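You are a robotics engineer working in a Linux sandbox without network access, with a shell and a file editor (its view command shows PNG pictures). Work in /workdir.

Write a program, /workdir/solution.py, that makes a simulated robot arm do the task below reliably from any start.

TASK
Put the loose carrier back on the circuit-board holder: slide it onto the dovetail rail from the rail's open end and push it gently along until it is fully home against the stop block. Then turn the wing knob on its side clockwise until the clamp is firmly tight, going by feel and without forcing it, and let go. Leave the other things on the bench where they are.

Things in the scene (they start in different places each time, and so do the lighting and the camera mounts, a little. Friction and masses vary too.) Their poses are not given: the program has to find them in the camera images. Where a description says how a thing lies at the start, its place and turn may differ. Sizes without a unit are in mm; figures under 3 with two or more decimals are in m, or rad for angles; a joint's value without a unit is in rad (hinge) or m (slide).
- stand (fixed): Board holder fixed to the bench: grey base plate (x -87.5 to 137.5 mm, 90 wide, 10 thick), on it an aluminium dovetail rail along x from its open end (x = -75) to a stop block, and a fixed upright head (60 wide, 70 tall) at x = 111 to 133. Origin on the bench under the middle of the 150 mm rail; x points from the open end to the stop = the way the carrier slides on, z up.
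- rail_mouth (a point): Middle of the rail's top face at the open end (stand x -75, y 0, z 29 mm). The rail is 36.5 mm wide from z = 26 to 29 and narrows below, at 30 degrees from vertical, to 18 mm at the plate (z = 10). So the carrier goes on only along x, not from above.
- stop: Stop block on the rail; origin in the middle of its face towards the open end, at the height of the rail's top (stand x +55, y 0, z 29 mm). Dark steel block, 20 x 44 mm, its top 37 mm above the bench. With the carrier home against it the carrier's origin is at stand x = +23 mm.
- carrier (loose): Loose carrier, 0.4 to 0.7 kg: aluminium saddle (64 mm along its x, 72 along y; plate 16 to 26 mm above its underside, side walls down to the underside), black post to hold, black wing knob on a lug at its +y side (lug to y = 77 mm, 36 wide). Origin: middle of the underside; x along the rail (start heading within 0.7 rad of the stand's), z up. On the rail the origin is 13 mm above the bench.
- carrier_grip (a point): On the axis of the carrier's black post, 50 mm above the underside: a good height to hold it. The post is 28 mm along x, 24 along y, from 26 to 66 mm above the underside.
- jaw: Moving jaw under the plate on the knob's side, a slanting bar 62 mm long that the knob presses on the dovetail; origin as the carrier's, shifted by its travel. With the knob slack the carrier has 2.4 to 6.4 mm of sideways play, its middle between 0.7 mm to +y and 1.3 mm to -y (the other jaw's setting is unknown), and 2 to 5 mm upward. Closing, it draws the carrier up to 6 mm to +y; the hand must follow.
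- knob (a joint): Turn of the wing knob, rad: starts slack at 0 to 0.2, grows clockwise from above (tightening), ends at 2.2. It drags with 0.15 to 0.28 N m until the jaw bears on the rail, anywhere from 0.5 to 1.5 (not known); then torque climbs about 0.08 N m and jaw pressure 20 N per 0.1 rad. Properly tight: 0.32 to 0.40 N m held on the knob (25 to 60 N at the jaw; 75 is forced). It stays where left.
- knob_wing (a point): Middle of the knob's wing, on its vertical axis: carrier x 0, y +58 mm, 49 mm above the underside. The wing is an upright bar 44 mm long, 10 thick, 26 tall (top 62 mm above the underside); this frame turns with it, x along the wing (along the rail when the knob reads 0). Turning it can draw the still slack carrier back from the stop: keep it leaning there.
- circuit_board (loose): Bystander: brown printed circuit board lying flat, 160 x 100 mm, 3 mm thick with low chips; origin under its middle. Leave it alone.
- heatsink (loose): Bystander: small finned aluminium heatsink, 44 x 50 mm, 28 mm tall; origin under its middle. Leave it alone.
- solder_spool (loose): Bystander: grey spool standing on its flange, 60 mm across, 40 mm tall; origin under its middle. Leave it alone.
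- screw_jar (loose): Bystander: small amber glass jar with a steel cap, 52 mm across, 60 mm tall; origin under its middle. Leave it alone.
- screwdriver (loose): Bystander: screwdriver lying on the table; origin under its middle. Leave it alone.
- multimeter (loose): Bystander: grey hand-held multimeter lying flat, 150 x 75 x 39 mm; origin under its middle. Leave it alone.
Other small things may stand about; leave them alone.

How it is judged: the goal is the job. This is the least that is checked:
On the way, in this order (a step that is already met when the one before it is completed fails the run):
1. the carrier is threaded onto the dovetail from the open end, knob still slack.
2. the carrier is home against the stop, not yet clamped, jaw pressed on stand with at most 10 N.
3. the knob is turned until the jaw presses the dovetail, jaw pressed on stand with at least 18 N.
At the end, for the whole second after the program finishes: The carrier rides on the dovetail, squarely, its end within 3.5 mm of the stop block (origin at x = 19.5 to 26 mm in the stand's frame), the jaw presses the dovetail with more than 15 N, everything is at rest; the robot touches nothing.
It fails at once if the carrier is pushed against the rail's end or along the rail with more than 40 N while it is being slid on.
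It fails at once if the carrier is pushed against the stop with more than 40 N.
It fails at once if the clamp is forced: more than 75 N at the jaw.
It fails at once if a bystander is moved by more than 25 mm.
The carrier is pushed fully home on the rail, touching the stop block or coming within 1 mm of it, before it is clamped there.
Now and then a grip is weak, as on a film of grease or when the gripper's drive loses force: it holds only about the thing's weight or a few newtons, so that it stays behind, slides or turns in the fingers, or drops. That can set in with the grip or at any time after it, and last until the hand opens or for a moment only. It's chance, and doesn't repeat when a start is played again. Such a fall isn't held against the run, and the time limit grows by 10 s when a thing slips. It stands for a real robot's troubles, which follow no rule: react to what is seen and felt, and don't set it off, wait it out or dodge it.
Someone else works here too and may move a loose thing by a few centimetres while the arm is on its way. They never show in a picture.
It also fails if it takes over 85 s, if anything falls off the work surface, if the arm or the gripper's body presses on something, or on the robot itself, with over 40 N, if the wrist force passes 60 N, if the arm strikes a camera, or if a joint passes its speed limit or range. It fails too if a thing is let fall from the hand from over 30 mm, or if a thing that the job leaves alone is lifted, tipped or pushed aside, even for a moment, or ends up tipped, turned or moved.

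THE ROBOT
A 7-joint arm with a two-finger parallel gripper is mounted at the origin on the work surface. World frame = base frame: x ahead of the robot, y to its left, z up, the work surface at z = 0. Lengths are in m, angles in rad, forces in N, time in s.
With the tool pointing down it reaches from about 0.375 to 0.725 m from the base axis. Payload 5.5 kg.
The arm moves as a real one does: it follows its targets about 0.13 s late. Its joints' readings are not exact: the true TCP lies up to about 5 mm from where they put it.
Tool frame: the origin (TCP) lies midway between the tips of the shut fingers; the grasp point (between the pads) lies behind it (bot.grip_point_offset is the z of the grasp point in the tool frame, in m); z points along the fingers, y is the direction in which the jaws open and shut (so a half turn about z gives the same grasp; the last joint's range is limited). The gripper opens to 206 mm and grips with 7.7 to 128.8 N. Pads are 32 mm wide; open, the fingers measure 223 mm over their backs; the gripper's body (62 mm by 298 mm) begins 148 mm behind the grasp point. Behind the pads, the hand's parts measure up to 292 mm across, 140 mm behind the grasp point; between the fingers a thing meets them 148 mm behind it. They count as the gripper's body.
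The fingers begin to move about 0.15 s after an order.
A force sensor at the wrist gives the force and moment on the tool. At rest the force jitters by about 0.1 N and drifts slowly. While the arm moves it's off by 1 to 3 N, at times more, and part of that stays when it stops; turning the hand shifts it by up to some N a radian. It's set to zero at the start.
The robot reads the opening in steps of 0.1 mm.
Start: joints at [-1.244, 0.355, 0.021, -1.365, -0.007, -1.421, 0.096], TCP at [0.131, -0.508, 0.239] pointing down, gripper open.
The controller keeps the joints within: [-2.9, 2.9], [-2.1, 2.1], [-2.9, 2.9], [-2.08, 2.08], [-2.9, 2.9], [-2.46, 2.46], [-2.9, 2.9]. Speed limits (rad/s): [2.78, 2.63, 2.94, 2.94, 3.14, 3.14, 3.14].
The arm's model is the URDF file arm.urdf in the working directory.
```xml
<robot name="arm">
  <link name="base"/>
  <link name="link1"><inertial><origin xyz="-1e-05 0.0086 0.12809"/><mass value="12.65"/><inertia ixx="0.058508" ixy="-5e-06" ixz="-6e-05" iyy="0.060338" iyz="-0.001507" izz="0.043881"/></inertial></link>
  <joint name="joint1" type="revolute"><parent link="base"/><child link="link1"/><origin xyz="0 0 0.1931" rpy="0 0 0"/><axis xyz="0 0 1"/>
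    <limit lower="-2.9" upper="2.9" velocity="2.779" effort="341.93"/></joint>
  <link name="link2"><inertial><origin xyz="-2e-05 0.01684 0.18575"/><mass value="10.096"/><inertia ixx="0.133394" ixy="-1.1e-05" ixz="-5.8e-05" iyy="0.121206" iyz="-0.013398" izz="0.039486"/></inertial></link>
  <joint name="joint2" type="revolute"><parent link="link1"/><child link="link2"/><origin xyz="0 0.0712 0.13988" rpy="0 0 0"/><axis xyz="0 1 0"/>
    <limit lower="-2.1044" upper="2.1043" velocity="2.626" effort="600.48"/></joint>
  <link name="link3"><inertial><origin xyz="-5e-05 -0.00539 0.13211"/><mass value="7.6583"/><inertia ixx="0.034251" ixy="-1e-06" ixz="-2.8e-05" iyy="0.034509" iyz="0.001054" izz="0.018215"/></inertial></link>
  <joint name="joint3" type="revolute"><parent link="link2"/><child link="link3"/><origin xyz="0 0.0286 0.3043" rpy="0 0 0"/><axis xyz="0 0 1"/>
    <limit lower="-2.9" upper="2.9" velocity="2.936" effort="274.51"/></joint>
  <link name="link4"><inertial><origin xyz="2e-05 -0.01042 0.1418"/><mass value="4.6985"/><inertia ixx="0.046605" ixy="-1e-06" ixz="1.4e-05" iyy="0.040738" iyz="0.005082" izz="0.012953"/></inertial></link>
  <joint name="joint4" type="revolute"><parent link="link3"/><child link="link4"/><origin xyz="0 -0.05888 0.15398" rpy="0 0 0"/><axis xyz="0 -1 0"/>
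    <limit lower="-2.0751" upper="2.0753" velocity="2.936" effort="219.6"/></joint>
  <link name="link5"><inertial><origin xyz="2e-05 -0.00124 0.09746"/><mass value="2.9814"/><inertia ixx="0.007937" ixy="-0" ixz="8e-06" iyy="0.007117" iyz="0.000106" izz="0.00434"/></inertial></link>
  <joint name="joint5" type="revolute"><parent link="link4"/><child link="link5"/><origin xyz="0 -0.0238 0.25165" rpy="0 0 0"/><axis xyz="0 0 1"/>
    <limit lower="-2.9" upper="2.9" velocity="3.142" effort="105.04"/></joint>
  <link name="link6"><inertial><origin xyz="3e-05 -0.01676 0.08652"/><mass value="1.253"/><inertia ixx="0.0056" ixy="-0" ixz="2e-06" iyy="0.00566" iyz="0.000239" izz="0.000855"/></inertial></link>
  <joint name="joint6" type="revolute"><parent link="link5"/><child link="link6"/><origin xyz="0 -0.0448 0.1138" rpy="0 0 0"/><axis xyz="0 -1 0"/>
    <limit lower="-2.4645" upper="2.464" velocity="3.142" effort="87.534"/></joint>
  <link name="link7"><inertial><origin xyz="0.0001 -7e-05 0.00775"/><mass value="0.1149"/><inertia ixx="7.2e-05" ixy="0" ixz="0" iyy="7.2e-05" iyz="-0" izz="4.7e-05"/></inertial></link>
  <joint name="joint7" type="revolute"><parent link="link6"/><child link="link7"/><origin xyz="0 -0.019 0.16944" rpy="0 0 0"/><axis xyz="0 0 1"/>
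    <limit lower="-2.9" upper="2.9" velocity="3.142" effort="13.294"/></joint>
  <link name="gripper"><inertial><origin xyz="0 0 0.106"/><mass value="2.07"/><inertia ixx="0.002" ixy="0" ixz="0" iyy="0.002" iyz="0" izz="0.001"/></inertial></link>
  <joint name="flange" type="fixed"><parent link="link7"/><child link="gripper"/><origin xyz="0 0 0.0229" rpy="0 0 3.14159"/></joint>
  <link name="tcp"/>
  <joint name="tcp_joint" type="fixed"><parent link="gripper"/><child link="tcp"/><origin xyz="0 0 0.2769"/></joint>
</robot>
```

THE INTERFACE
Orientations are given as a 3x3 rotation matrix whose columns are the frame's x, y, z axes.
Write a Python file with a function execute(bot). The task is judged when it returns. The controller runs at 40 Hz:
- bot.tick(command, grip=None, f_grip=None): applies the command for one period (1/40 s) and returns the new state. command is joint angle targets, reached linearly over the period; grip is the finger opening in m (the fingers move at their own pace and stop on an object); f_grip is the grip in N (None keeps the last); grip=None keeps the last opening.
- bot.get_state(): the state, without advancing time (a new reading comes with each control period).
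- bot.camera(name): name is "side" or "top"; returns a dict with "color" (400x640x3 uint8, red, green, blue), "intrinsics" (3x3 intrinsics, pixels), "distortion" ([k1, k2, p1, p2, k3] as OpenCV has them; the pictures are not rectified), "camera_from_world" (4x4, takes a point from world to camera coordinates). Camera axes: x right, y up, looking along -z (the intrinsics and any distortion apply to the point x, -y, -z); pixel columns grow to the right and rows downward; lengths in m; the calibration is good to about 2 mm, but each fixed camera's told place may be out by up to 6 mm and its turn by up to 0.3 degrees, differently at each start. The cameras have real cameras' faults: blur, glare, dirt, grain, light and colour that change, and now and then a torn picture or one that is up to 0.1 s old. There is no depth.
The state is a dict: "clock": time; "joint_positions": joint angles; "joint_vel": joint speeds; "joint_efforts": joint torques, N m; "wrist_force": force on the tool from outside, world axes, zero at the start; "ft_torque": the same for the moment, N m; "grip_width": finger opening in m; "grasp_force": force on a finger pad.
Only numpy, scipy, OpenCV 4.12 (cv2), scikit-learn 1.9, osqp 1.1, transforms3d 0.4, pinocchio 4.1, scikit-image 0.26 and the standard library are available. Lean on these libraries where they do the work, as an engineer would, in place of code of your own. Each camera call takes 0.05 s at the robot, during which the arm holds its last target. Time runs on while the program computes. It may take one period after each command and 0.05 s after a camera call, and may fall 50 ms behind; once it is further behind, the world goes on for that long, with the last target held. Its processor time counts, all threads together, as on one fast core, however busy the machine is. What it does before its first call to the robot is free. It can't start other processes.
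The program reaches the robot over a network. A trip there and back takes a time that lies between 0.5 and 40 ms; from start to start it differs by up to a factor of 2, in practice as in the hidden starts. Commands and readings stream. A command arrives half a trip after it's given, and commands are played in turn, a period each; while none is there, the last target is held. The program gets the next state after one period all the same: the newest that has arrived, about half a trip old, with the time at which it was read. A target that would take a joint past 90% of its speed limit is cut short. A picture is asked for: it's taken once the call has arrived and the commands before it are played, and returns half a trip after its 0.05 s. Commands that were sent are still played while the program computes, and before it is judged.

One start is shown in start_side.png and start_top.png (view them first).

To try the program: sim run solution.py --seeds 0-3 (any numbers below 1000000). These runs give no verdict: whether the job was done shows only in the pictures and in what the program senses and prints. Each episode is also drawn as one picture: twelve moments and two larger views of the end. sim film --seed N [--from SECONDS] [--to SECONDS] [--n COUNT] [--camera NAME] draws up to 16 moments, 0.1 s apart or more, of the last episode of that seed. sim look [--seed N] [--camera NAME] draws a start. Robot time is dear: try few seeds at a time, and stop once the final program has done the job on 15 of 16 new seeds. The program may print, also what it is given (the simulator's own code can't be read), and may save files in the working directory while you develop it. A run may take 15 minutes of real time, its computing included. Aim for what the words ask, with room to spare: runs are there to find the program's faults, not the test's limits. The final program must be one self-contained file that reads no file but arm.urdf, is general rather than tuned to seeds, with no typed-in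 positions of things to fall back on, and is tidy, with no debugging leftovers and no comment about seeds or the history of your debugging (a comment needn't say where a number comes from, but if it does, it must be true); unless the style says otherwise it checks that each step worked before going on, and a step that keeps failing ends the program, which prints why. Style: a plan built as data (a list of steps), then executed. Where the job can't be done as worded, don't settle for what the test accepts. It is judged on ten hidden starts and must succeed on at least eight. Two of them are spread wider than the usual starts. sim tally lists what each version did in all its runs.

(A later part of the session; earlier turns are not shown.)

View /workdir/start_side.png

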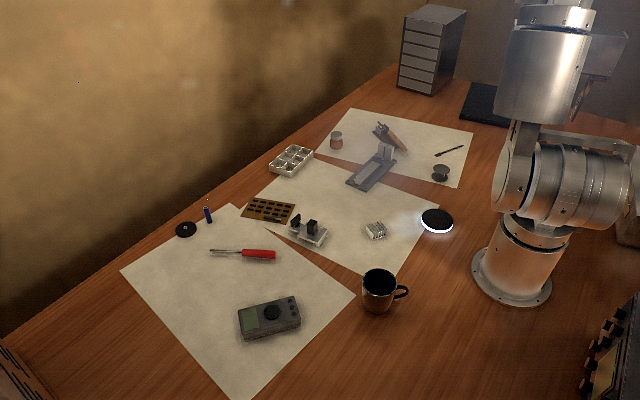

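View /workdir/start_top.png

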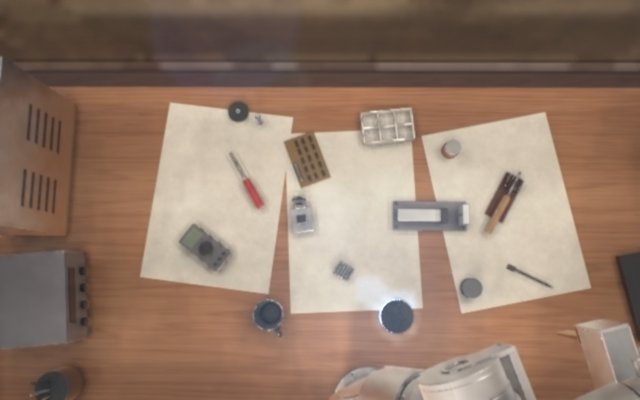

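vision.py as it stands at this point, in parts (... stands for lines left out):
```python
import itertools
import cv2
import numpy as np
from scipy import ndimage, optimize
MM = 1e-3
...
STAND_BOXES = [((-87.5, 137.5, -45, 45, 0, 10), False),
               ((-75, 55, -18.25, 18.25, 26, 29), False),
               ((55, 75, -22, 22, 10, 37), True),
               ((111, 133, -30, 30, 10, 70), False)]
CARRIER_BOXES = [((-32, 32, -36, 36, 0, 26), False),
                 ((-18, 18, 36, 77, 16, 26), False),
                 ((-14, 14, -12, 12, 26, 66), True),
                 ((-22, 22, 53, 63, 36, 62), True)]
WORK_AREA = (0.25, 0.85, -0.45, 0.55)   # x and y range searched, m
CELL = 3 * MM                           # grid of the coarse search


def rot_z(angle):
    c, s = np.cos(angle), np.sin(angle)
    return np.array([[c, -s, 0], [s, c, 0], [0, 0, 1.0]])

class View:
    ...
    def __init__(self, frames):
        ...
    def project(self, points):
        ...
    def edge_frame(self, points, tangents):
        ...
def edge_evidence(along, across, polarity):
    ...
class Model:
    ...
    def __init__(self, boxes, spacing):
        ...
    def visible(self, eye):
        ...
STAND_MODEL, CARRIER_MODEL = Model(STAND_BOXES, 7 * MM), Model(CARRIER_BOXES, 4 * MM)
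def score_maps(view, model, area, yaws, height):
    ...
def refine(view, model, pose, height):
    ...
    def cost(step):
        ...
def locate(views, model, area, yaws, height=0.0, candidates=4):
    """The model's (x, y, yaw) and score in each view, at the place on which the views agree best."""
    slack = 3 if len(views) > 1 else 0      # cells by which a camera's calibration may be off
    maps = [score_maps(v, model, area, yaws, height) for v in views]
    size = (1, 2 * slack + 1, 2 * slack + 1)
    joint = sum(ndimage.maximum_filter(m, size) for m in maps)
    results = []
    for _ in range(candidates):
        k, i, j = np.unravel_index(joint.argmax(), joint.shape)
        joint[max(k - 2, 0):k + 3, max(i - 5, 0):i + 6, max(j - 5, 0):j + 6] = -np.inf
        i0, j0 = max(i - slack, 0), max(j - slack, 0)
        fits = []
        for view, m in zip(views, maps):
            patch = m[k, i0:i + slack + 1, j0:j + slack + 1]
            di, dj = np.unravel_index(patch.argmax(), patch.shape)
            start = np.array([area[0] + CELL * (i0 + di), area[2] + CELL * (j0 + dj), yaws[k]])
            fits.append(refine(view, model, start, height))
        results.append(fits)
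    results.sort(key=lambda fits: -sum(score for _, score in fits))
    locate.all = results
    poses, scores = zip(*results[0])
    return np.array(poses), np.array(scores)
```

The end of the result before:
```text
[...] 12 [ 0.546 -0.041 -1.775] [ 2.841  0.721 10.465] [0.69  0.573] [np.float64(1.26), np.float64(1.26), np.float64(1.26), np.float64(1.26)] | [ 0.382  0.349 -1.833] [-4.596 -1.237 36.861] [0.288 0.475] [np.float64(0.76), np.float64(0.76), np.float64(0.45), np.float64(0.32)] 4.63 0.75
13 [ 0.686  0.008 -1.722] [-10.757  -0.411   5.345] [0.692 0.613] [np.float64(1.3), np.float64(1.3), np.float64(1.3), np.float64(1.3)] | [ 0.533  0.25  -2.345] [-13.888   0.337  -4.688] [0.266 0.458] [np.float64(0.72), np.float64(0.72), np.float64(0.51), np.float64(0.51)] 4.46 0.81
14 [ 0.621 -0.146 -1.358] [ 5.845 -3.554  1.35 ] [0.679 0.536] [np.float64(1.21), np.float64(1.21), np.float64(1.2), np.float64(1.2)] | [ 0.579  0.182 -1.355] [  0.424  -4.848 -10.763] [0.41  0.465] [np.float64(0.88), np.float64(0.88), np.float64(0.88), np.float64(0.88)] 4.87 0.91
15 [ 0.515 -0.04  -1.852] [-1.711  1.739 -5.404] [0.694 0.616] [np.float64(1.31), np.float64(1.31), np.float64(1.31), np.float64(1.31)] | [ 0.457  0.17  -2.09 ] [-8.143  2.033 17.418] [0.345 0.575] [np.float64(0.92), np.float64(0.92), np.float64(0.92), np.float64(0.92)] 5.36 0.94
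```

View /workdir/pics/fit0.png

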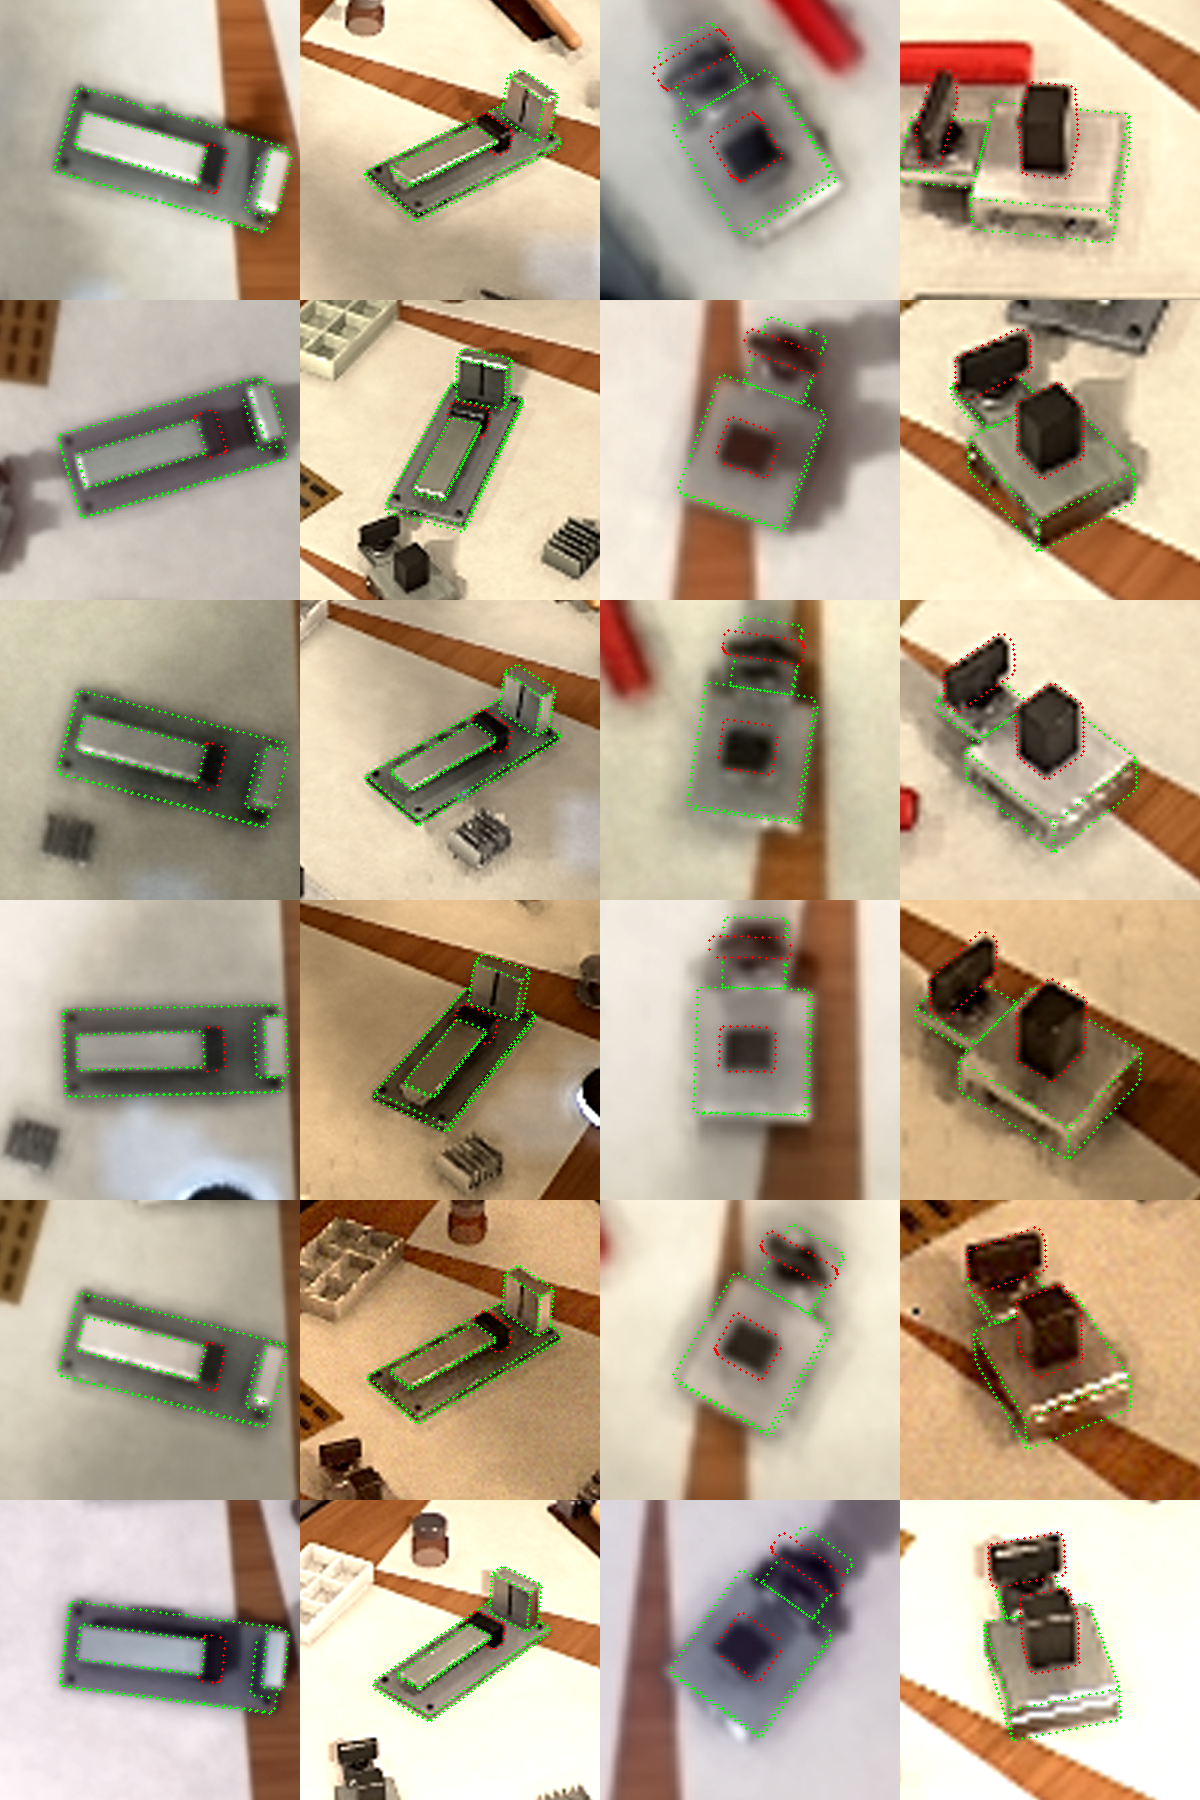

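```bash
cd /workdir; sed -i 's/^CELL = 3 \* MM  /CELL = 4 * MM  /; s/slack = 3 if/slack = 3 if/' vision.py
cat > arm0.py <<'E'
import pinocchio as pin, pickle
DT=1/40
class Arm:
    def __init__(s,bot):
        s.bot=bot; s.model=pin.buildModelFromUrdf('arm.urdf'); s.data=s.model.createData(); s.tcp=s.model.getFrameId('tcp')
        s.state=bot.get_state(); s.q=np.array(s.state['joint_positions']); T=s.fk(s.q)
        s.target=np.append(T.translation,np.arctan2(T.rotation[1,0],T.rotation[0,0])); s.bias=np.zeros(3); s.log=[]; s.tag=''
    def fk(s,q):
        pin.framesForwardKinematics(s.model,s.data,q); return s.data.oMf[s.tcp].copy()
    def tick(s,target=None,grip=None,f=None):
        if target is not None:
            s.target=np.array(target); R=rot_z(target[3])@np.diag([1.,-1,-1])
            for _ in range(3):
                T=s.fk(s.q); J=pin.computeFrameJacobian(s.model,s.data,s.q,s.tcp,pin.LOCAL_WORLD_ALIGNED)
                e=np.r_[target[:3]-T.translation,pin.log3(R@T.rotation.T)]
                k=[0,1,3,4,5,6]; s.q[k]+=np.linalg.solve(J[:,k],e)
        s.state=s.bot.tick(s.q.copy(),grip,f); T=s.fk(s.state['joint_positions'])
        s.pos=T.translation; s.force=s.state['wrist_force']-s.bias
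        s.log.append((s.tag,s.state,s.target.copy(),np.append(s.pos,np.arctan2(T.rotation[1,0],T.rotation[0,0])),s.q.copy()))
    def wait(s,t,**k):
        for _ in range(int(t/DT)): s.tick(**k)
    def move(s,g,T,**k):
        a=s.target.copy(); n=int(T/DT)
        for i in range(1,n+1):
            u=i/n; s.tick(a+(g-a)*(10*u**3-15*u**4+6*u**5),**k)
    def tare(s):
        s.wait(.3); s.bias=s.state['wrist_force'].copy(); s.tick()
    def touch(s,d,v,F,dist):
        for i in range(int(dist/v/DT)):
            s.tick(s.target+np.append(d,0)*v*DT)
            if -s.force@d>F: return True
def execute(bot):
    a=Arm(bot); print(a.target)
    V=[View([bot.camera(c) for _ in range(3)]) for c in('top','side')]
    sp,ss=locate(V[:1],STAND_MODEL,WORK_AREA,np.arange(-2.4,-.7,.09))
    p=sp[0]; sp,ss=locate(V,STAND_MODEL,(p[0]-.04,p[0]+.04,p[1]-.04,p[1]+.04),p[2]+np.array([0.]))
    p=sp.mean(0); print(sp,bot.get_state()['clock']); R=rot_z(p[2])
    yaw=p[2]+np.pi*np.round((a.target[3]+1.3+.6-p[2])/np.pi)
    P=lambda x,y,z,t=0: np.append(R@np.array([x,y,z])*MM+[p[0],p[1],0],yaw-t)
    a.tag='go'; g=P(0,0,200); a.move(g,2.5,grip=0.0,f=20); print(a.q)
    a.tag='down'; a.move(P(-30,0,42),1.5); a.tare()
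    a.tag='tz'; a.touch(np.array([0,0,-1.]),.004,5,.025); a.wait(.6); z=a.pos[2]*1e3; print('z',z)
    a.tag='up'; a.move(P(70,0,z+22),1.2); a.tare()
    a.tag='tx'; a.touch(R[:,0],.006,5,.04); a.wait(.6); print(R.T@(a.pos-[p[0],p[1],0]))
    a.tag='back'; a.move(P(-30,0,z+22),1.2,grip=.066); a.wait(.3); a.move(P(-30,0,z-9),1);a.tare()
    a.tag='close'; a.wait(1.5,grip=.03,f=8)
    a.tag='ty'; a.touch(R[:,1]*np.sign(a.force@R[:,1]),.004,4,.02); a.wait(.5)
    a.tag='open'; a.wait(.7,grip=.066); a.move(P(-30,0,120),1); a.tare()
    a.tag='turn'; a.move(P(-30,0,120,1.9),3); a.wait(.5); a.move(P(-30,0,120,0),1.5); a.wait(.5)
    pickle.dump((a.log,p),open('data/exp.pkl','wb'))
E
cat vision.py arm0.py > exp.py; sim run exp.py --seeds 3
cat > pl.py <<'E'
import numpy as np,cv2
def plot(path,t,panels,marks=(),W=1500,H=200):
    out=[]
    for name,Y in panels:
        Y=np.array(Y,float).reshape(len(t),-1); im=np.full((H,W,3),255,np.uint8)
        lo,hi=np.nanmin(Y),np.nanmax(Y); hi+=1e-9
        X=lambda x:60+(np.array(x)-t[0])/(t[-1]-t[0])*(W-70); F=lambda y:H-15-(y-lo)/(hi-lo)*(H-30)
        st=10**np.floor(np.log10(hi-lo)); st*= .2 if (hi-lo)/st<2 else .5 if (hi-lo)/st<5 else 1
        for g in np.arange(np.ceil(lo/st),hi/st)*st:
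            cv2.line(im,(60,int(F(g))),(W,int(F(g))),(225,225,225));cv2.putText(im,f'{g:.3g}',(2,int(F(g))+4),0,.4,(0,0,0))
        for g in np.arange(np.ceil(t[0]),t[-1],max(1,int((t[-1]-t[0])/30))): cv2.putText(im,f'{g:.0f}',(int(X(g)),H-2),0,.35,(0,0,0))
        for k,(m,l) in enumerate(marks):
            cv2.line(im,(int(X(m)),0),(int(X(m)),H),(200,200,200))
            if not out: cv2.putText(im,l,(int(X(m)),25+12*(k%3)),0,.4,(120,0,120))
        for y,c in zip(Y.T,[(0,0,255),(0,160,0),(255,0,0),(0,0,0),(0,160,200),(200,0,200),(200,200,0)]):
            cv2.polylines(im,[np.c_[X(t),F(y)].astype(np.int32)],False,c,1,cv2.LINE_AA)
        cv2.putText(im,name,(65,12),0,.45,(0,0,0)); out.append(im)
    cv2.imwrite(path,np.vstack(out))
E
cat > p0.py <<'E'
import pickle,numpy as np
from pl import plot
from vision import rot_z
L,p=pickle.load(open('data/exp.pkl','rb'));R=rot_z(p[2])
t=np.array([l[1]['clock'] for l in L]);g=lambda k:np.array([l[1][k] for l in L])
T=np.array([l[2] for l in L]);P=np.array([l[3] for l in L])
m=[(t[i],L[i][0]) for i in range(len(L)) if i==0 or L[i][0]!=L[i-1][0]]
plot('pics/p.png',t,[('F',g('wrist_force')@R),('M',g('ft_torque')@R),('Mz',g('ft_torque')[:,2].clip(-.1,.1)),('err',((T-P)[:,:3]@R*1e3).clip(-3,3)),('w',g('grip_width')*1e3),('gf',g('grasp_force')),('tau7',g('joint_efforts')[:,6])],m)
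np.set_printoptions(precision=2,suppress=True,linewidth=200)
for tag in('tz','tx','close','ty'):
    I=[i for i,l in enumerate(L) if l[0]==tag]; print(tag)
    for i in (I[-36:-10] if tag[0]=='t' else I[:40:2]): print(round(t[i],3),(T[i,:3]-[*p[:2],0])@R*1e3,(P[i,:3]-[*p[:2],0])@R*1e3,L[i][1]['wrist_force']@R,L[i][1]['ft_torque']@R,round(L[i][1]['grip_width']*1e3,1),round(L[i][1]['grasp_force'],1))
E
python3 p0.py
```

View /workdir/pics/p.png

```text
seed 3: ran (29.85 s, 0.79 s of it while the program computed)
  peaks (forces smoothed over 0.04 s; joint_speed as a share of its limit): {'wrist_N': 37.11, 'joint_speed': 0.74}; upsets: ['carrier was moved 25 mm at 4.7 s']
  printed:
    [ 0.13077667 -0.50806185  0.23809913 -1.31897141]
    [[ 0.43944798 -0.01543703 -1.52182004]
     [ 0.4402124  -0.01559683 -1.50907938]] 1.1417
    [ 0.05332059  0.19287279  0.02125662 -1.69286261 -0.00428485 -1.25590245
     -1.55063002]
    z 30.16596716411424
    [ 9.18868139e-02 -1.80733745e-05  5.21386309e-02]
seed 3 drawn, picture: /workdir/pics/film_17_3.png
1 run
tz
8.242 [-30.   -0.   30.8] [-30.15   0.02  31.33] [ 0.24 -0.31 -0.26] [ 0.   -0.    0.01] 0.5 0.0
8.267 [-30.   -0.   30.7] [-30.16   0.    31.22] [ 0.22 -0.28 -0.14] [ 0.01 -0.01 -0.  ] 0.5 0.0
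8.292 [-30.   -0.   30.6] [-30.16   0.01  31.12] [ 0.16 -0.31 -0.11] [ 0.01 -0.    0.01] 0.5 0.0
8.317 [-30.   -0.   30.5] [-30.16   0.01  31.02] [ 0.36 -0.33 -0.12] [0.01 0.   0.01] 0.5 0.0
8.342 [-30.   -0.   30.4] [-30.17   0.    30.92] [ 0.33 -0.28 -0.13] [ 0.01 -0.   -0.  ] 0.5 0.0
8.367 [-30.   -0.   30.3] [-30.15   0.01  30.83] [ 0.35 -0.34 -0.07] [ 0.01 -0.    0.  ] 0.5 0.0
8.392 [-30.   -0.   30.2] [-30.16   0.    30.72] [ 0.4  -0.34 -0.04] [ 0.   -0.    0.01] 0.5 0.0
8.417 [-30.   -0.   30.1] [-30.15   0.    30.62] [ 0.34 -0.28 -0.32] [ 0.01 -0.01  0.01] 0.5 0.0
8.442 [-30.  -0.  30.] [-30.15  -0.    30.52] [ 0.16 -0.19 -0.12] [ 0.01 -0.01  0.  ] 0.5 0.0
8.467 [-30.   -0.   29.9] [-30.14  -0.    30.42] [ 0.27 -0.27 -0.16] [ 0.01 -0.    0.  ] 0.5 0.0
8.492 [-30.   -0.   29.8] [-30.16   0.01  30.33] [ 0.23 -0.3  -0.24] [ 0.01  0.   -0.  ] 0.5 0.0
8.517 [-30.   -0.   29.7] [-30.15   0.01  30.23] [-0.03 -0.85  4.54] [-0.17  0.09  0.  ] 0.5 2.5
8.542 [-30.   -0.   29.6] [-30.15   0.    30.18] [-1.25 -2.64 17.57] [-0.62  0.49  0.01] 0.5 8.9
8.567 [-30.   -0.   29.6] [-30.14  -0.    30.17] [-2.11 -3.2  21.85] [-0.79  0.74  0.  ] 0.5 11.1
8.592 [-30.   -0.   29.6] [-30.14   0.01  30.18] [-2.17 -3.19 21.92] [-0.78  0.76  0.01] 0.5 11.1
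8.617 [-30.   -0.   29.6] [-30.14   0.02  30.17] [-2.31 -3.33 21.94] [-0.79  0.76  0.  ] 0.5 11.1
8.642 [-30.   -0.   29.6] [-30.14   0.    30.17] [-2.18 -3.35 22.06] [-0.79  0.76  0.01] 0.5 11.1
8.667 [-30.   -0.   29.6] [-30.14   0.01  30.17] [-2.15 -3.23 22.11] [-0.79  0.76  0.01] 0.5 11.1
8.692 [-30.   -0.   29.6] [-30.15   0.02  30.18] [-2.25 -3.23 22.02] [-0.79  0.75  0.01] 0.5 11.1
8.717 [-30.   -0.   29.6] [-30.14   0.    30.17] [-2.26 -3.36 21.99] [-0.8   0.76  0.01] 0.5 11.1
8.742 [-30.   -0.   29.6] [-30.14  -0.    30.17] [-2.23 -3.17 21.99] [-0.79  0.76  0.  ] 0.5 11.1
8.767 [-30.   -0.   29.6] [-30.15  -0.    30.17] [-2.16 -3.55 22.23] [-0.88  0.75  0.01] 0.5 11.2
8.792 [-30.   -0.   29.6] [-30.14   0.02  30.17] [-2.33 -5.31 24.23] [-1.43  0.79  0.  ] 0.5 12.3
8.817 [-30.   -0.   29.6] [-30.13   0.01  30.17] [-2.25 -5.34 24.16] [-1.44  0.79  0.01] 0.5 12.3
8.842 [-30.   -0.   29.6] [-30.15   0.02  30.17] [-2.26 -5.5  24.2 ] [-1.44  0.78  0.  ] 0.5 12.3
8.867 [-30.   -0.   29.6] [-30.15   0.01  30.16] [-2.23 -5.43 24.15] [-1.44  0.78  0.01] 0.5 12.3
tx
14.117 [91.15  0.   52.17] [90.15  0.02 52.14] [-0.13 -0.31 -0.23] [ 0.01 -0.02 -0.01] 0.5 0.0
14.142 [91.3   0.   52.17] [90.3   0.03 52.14] [ 0.01 -0.39 -0.27] [ 0.01 -0.01  0.  ] 0.5 0.0
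14.167 [91.45  0.   52.17] [90.45  0.02 52.14] [-0.06 -0.32 -0.26] [ 0.01 -0.01  0.  ] 0.5 0.0
14.192 [91.6   0.   52.17] [90.6   0.02 52.14] [-0.03 -0.22 -0.29] [ 0.02 -0.02  0.  ] 0.5 0.0
14.217 [91.75  0.   52.17] [90.75  0.01 52.14] [-0.1  -0.3  -0.16] [0.01 0.   0.01] 0.5 0.0
14.242 [91.9   0.   52.17] [90.9   0.02 52.13] [ 0.03 -0.25 -0.43] [ 0.01 -0.01  0.  ] 0.5 0.0
14.267 [92.05  0.   52.17] [91.05  0.02 52.14] [-0.13 -0.38 -0.23] [ 0.01 -0.01 -0.  ] 0.5 0.0
14.292 [92.2   0.   52.17] [91.2   0.01 52.13] [-0.03 -0.1  -0.41] [ 0.01 -0.02  0.  ] 0.5 0.0
14.317 [92.35  0.   52.17] [91.35  0.03 52.14] [ 0.06 -0.2  -0.25] [ 0.01 -0.01  0.  ] 0.5 0.0
14.342 [92.5   0.   52.17] [91.5   0.02 52.13] [-0.03 -0.12 -0.35] [ 0.01 -0.01  0.  ] 0.5 0.0
14.367 [92.65  0.   52.17] [91.64  0.03 52.14] [ 0.03 -0.1  -0.19] [ 0.01 -0.01 -0.  ] 0.5 0.0
14.392 [92.8   0.   52.17] [91.78  0.02 52.13] [-2.01 -0.27  0.23] [ 0.02  0.71 -0.03] 0.5 1.4
14.417 [92.95  0.   52.17] [91.83  0.   52.13] [-9.06  0.63  2.35] [ 0.25  2.6  -0.06] 0.5 4.6
14.442 [92.95  0.   52.17] [91.87 -0.   52.13] [-14.49   1.56   3.03] [ 0.5   4.12 -0.06] 0.5 7.3
14.467 [92.95  0.   52.17] [91.89 -0.01 52.13] [-17.5    1.7    2.55] [ 0.55  5.02 -0.08] 0.5 8.8
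14.492 [92.95  0.   52.17] [91.89 -0.01 52.14] [-16.79   1.74   1.98] [ 0.54  4.79 -0.08] 0.5 8.4
14.517 [92.95  0.   52.17] [91.88 -0.01 52.14] [-15.6    1.06   2.57] [ 0.38  4.47 -0.09] 0.5 7.9
14.542 [92.95  0.   52.17] [91.88 -0.02 52.14] [-16.22   1.14   2.9 ] [ 0.4   4.62 -0.09] 0.5 8.2
14.567 [92.95  0.   52.17] [91.88 -0.02 52.14] [-16.51   1.17   3.19] [ 0.4   4.71 -0.09] 0.5 8.3
14.592 [92.95  0.   52.17] [91.89 -0.02 52.14] [-16.58   1.12   3.3 ] [ 0.39  4.7  -0.1 ] 0.5 8.3
14.617 [92.95  0.   52.17] [91.88 -0.02 52.14] [-16.51   1.19   3.19] [ 0.39  4.7  -0.09] 0.5 8.3
14.642 [92.95  0.   52.17] [91.88 -0.01 52.14] [-16.38   1.06   3.05] [ 0.39  4.7  -0.09] 0.5 8.3
14.667 [92.95  0.   52.17] [91.88 -0.03 52.13] [-16.52   1.15   3.08] [ 0.39  4.7  -0.09] 0.5 8.3
14.692 [92.95  0.   52.17] [91.88 -0.02 52.14] [-16.49   1.07   3.11] [ 0.39  4.7  -0.09] 0.5 8.3
14.717 [92.95  0.   52.17] [91.89 -0.01 52.14] [-16.56   1.04   3.17] [ 0.39  4.7  -0.09] 0.5 8.3
14.742 [92.95  0.   52.17] [91.88 -0.02 52.14] [-16.51   1.02   3.08] [ 0.38  4.7  -0.1 ] 0.5 8.3
close
17.767 [-30.    -0.    21.17] [-30.11   0.17  21.26] [ 0.08 -0.1  -0.15] [ 0.01 -0.01 -0.  ] 65.9 0.0
17.817 [-30.    -0.    21.17] [-30.11   0.18  21.26] [ 0.06 -0.2  -0.06] [ 0.01 -0.   -0.  ] 65.9 0.0
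17.867 [-30.    -0.    21.17] [-30.1    0.17  21.25] [ 0.16 -0.23 -0.15] [ 0.02 -0.    0.01] 65.9 0.0
17.917 [-30.    -0.    21.17] [-30.08   0.17  21.25] [ 0.05 -0.07 -0.28] [ 0.02 -0.01 -0.  ] 65.0 0.0
17.967 [-30.    -0.    21.17] [-30.1    0.2   21.27] [ 0.18 -0.09 -0.24] [ 0.02 -0.01 -0.01] 57.4 0.0
18.017 [-30.    -0.    21.17] [-30.1    0.18  21.25] [ 0.19 -0.2  -0.3 ] [ 0.02 -0.    0.  ] 46.3 0.0
18.067 [-30.    -0.    21.17] [-30.11   1.84  21.31] [ 1.26 12.44 -7.84] [ 3.92 -0.23 -0.07] 40.2 7.2
18.117 [-30.    -0.    21.17] [-30.1    3.32  21.35] [  1.99  16.92 -14.32] [ 4.64 -0.51 -0.1 ] 37.3 8.2
18.167 [-30.    -0.    21.17] [-30.11   3.4   21.36] [  2.03  16.16 -13.64] [ 4.47 -0.54 -0.1 ] 37.1 8.0
18.217 [-30.    -0.    21.17] [-30.1    3.39  21.36] [  2.03  16.09 -13.69] [ 4.46 -0.52 -0.1 ] 37.1 8.0
18.267 [-30.    -0.    21.17] [-30.1    3.39  21.36] [  1.93  15.79 -13.53] [ 4.42 -0.5  -0.1 ] 37.1 8.0
18.317 [-30.    -0.    21.17] [-30.1    3.4   21.36] [  1.91  15.78 -13.47] [ 4.42 -0.51 -0.1 ] 37.1 8.0
18.367 [-30.    -0.    21.17] [-30.1    3.39  21.35] [  1.92  15.76 -13.44] [ 4.42 -0.51 -0.1 ] 37.1 8.0
18.417 [-30.    -0.    21.17] [-30.09   3.38  21.36] [  1.95  15.78 -13.45] [ 4.43 -0.5  -0.09] 37.1 8.0
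18.467 [-30.    -0.    21.17] [-30.09   3.39  21.35] [  1.96  15.79 -13.51] [ 4.43 -0.5  -0.1 ] 37.1 8.0
18.517 [-30.    -0.    21.17] [-30.1    3.39  21.36] [  1.99  15.76 -13.42] [ 4.43 -0.5  -0.11] 37.1 8.0
18.567 [-30.    -0.    21.17] [-30.09   3.39  21.35] [  1.92  15.87 -13.43] [ 4.43 -0.5  -0.1 ] 37.1 8.0
18.617 [-30.    -0.    21.17] [-30.1    3.39  21.35] [  1.88  15.84 -13.43] [ 4.43 -0.51 -0.1 ] 37.1 8.0
18.667 [-30.    -0.    21.17] [-30.1    3.39  21.35] [  1.9   15.9  -13.49] [ 4.43 -0.5  -0.09] 37.1 8.0
18.717 [-30.    -0.    21.17] [-30.1    3.39  21.35] [  1.98  15.79 -13.4 ] [ 4.42 -0.51 -0.1 ] 37.1 8.0
ty
20.192 [-30.     3.8   21.17] [-30.14   3.79  20.55] [ 0.07 -0.55 12.46] [-0.13  0.01 -0.12] 36.4 8.0
20.217 [-30.     3.9   21.17] [-30.13   3.77  20.53] [ 0.02 -0.85 12.37] [-0.21  0.01 -0.12] 36.4 8.0
20.242 [-30.     4.    21.17] [-30.13   3.79  20.51] [-0.05 -1.12 12.43] [-0.28  0.01 -0.12] 36.4 8.0
20.267 [-30.     4.1   21.17] [-30.14   3.8   20.49] [ 0.11 -1.43 12.39] [-0.37  0.02 -0.12] 36.4 8.0
20.292 [-30.     4.2   21.17] [-30.13   3.79  20.47] [-0.02 -1.66 12.39] [-0.44  0.02 -0.12] 36.4 8.0
20.317 [-30.     4.3   21.17] [-30.14   3.8   20.45] [-0.04 -1.95 12.31] [-0.52  0.03 -0.13] 36.4 8.0
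20.342 [-30.     4.4   21.17] [-30.13   3.79  20.42] [-0.02 -2.18 12.51] [-0.6   0.03 -0.12] 36.4 8.0
20.367 [-30.     4.5   21.17] [-30.14   3.78  20.4 ] [ 0.02 -2.45 12.49] [-0.69  0.03 -0.12] 36.4 8.0
20.392 [-30.     4.6   21.17] [-30.13   3.79  20.37] [ 0.09 -2.73 12.39] [-0.77  0.03 -0.12] 36.4 8.0
20.417 [-30.     4.7   21.17] [-30.14   3.78  20.35] [ 0.01 -2.95 12.27] [-0.85  0.04 -0.13] 36.4 8.0
20.442 [-30.     4.8   21.17] [-30.14   3.79  20.33] [-0.08 -3.31 12.44] [-0.94  0.04 -0.12] 36.4 8.0
20.467 [-30.     4.9   21.17] [-30.14   3.79  20.31] [-0.05 -3.49 12.44] [-1.02  0.04 -0.12] 36.4 8.0
20.492 [-30.     5.    21.17] [-30.13   3.79  20.3 ] [-0.01 -3.72 12.48] [-1.1   0.04 -0.12] 36.4 8.0
20.517 [-30.     5.1   21.17] [-30.13   3.79  20.27] [-0.07 -4.07 12.45] [-1.18  0.04 -0.12] 36.4 8.0
20.542 [-30.     5.2   21.17] [-30.12   3.79  20.24] [-0.12 -4.14 12.47] [-1.26  0.05 -0.12] 36.4 8.0
20.567 [-30.     5.3   21.17] [-30.13   3.79  20.23] [-0.08 -4.47 12.5 ] [-1.33  0.05 -0.12] 36.4 8.0
20.592 [-30.     5.3   21.17] [-30.13   3.79  20.21] [-0.09 -4.69 12.47] [-1.42  0.05 -0.12] 36.4 8.0
20.617 [-30.     5.3   21.17] [-30.14   3.79  20.18] [-0.13 -5.04 12.4 ] [-1.5   0.05 -0.12] 36.4 8.0
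20.642 [-30.     5.3   21.17] [-30.13   3.79  20.16] [-0.13 -5.31 12.48] [-1.58  0.05 -0.12] 36.4 8.0
20.667 [-30.     5.3   21.17] [-30.13   3.79  20.14] [ 0.02 -5.55 12.44] [-1.64  0.05 -0.11] 36.4 8.0
20.692 [-30.     5.3   21.17] [-30.13   3.8   20.12] [-0.05 -5.57 12.48] [-1.68  0.05 -0.12] 36.4 8.0
20.717 [-30.     5.3   21.17] [-30.13   3.79  20.1 ] [-0.05 -5.79 12.49] [-1.68  0.05 -0.12] 36.4 8.0
20.742 [-30.     5.3   21.17] [-30.13   3.78  20.09] [-0.05 -5.8  12.5 ] [-1.67  0.05 -0.12] 36.4 8.0
20.767 [-30.     5.3   21.17] [-30.14   3.79  20.08] [-0.12 -5.77 12.36] [-1.66  0.04 -0.13] 36.4 8.0
20.792 [-30.     5.3   21.17] [-30.13   3.78  20.07] [-0.07 -5.63 13.24] [-1.69  0.07 -0.12] 36.4 8.0
20.817 [-30.     5.3   21.17] [-30.14   3.78  20.07] [-0.21 -5.57 13.45] [-1.66  0.07 -0.11] 36.4 8.0
```

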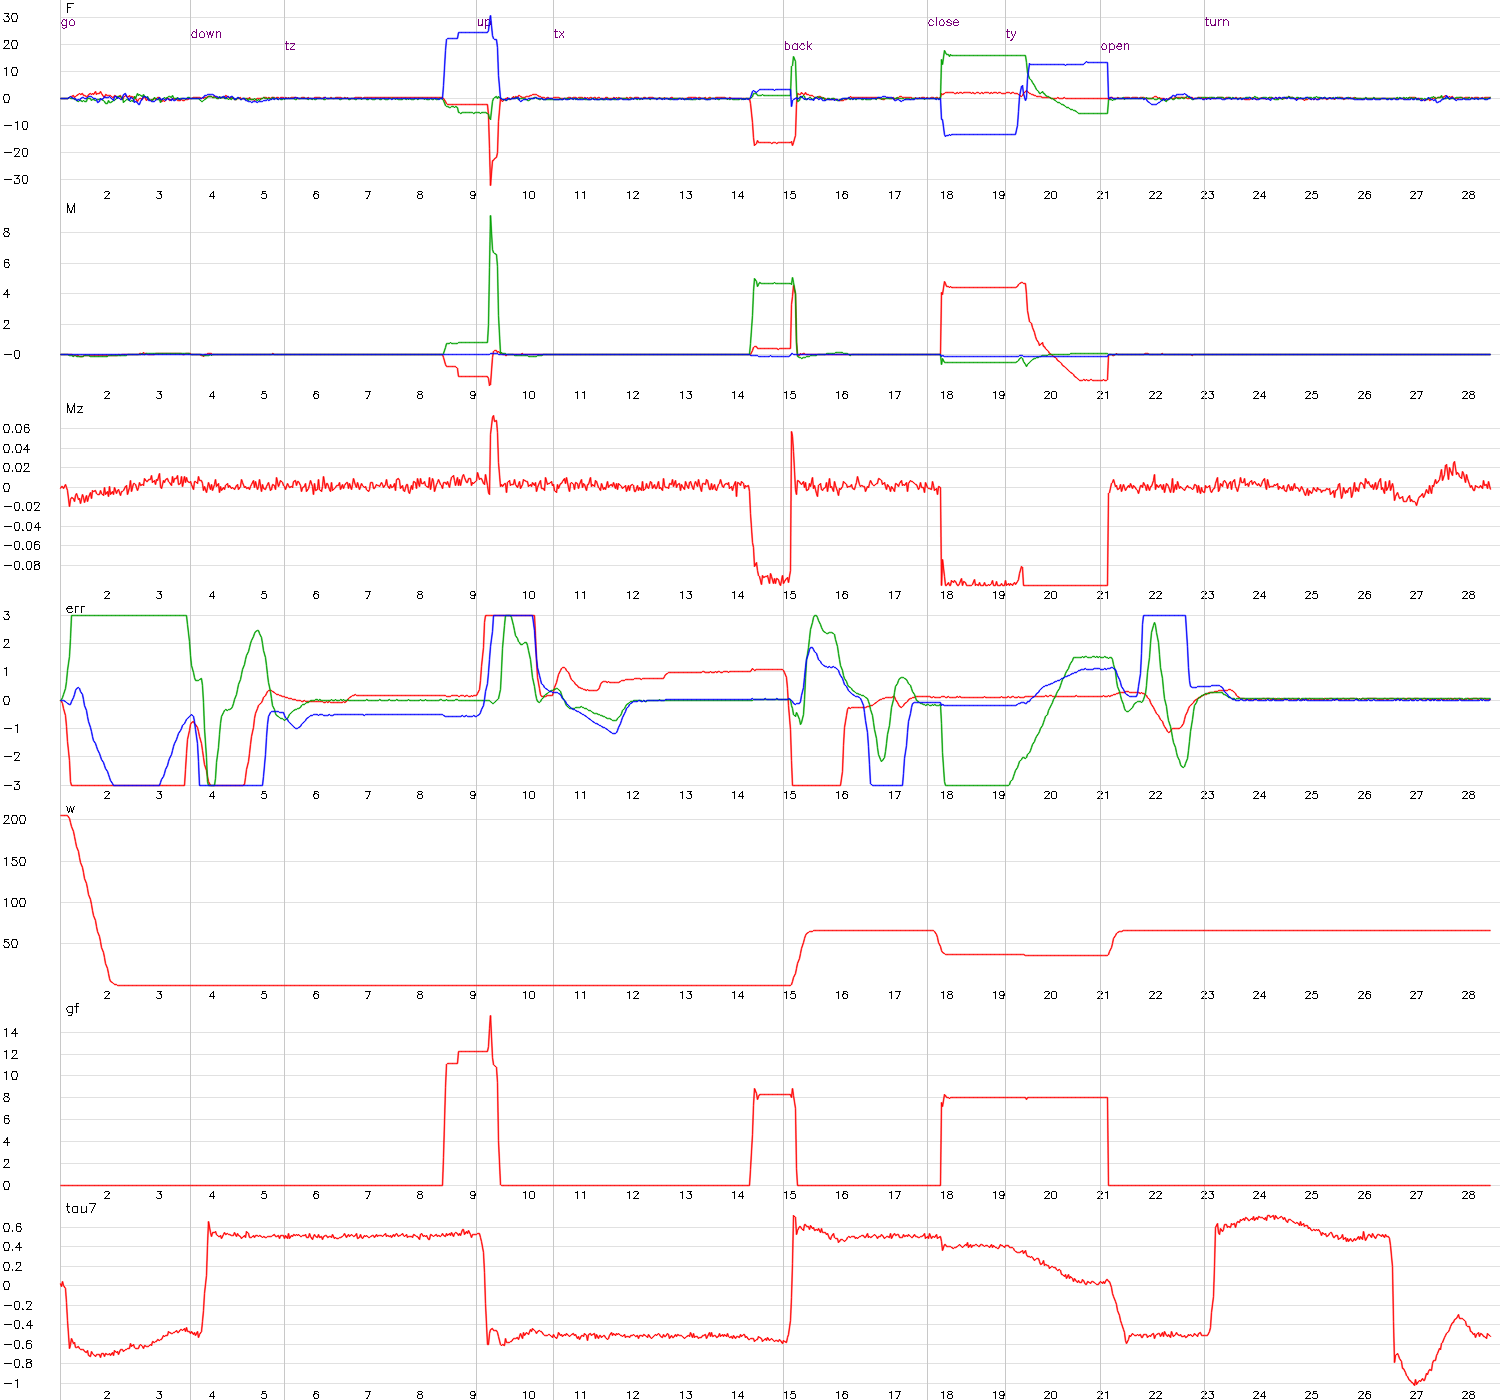

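```bash
cd /workdir; cat >> p0.py <<'E'
Q=np.array([l[4] for l in L]);q=g('joint_positions');v=g('joint_vel')
e=(Q-q); ev=e[1:]-0.13*np.diff(q,axis=0)*40
plot('pics/p.png',t[1:],[(f'j{j+1} err mrad, err-lag, vel/10',np.c_[e[1:,j]*1e3,ev[:,j]*1e3,np.diff(Q[:,j])*4e3].clip(-4,4)) for j in range(7)],m)
E
python3 p0.py >/dev/null
```

View /workdir/pics/p.png

View /workdir/pics/film_17_3.png

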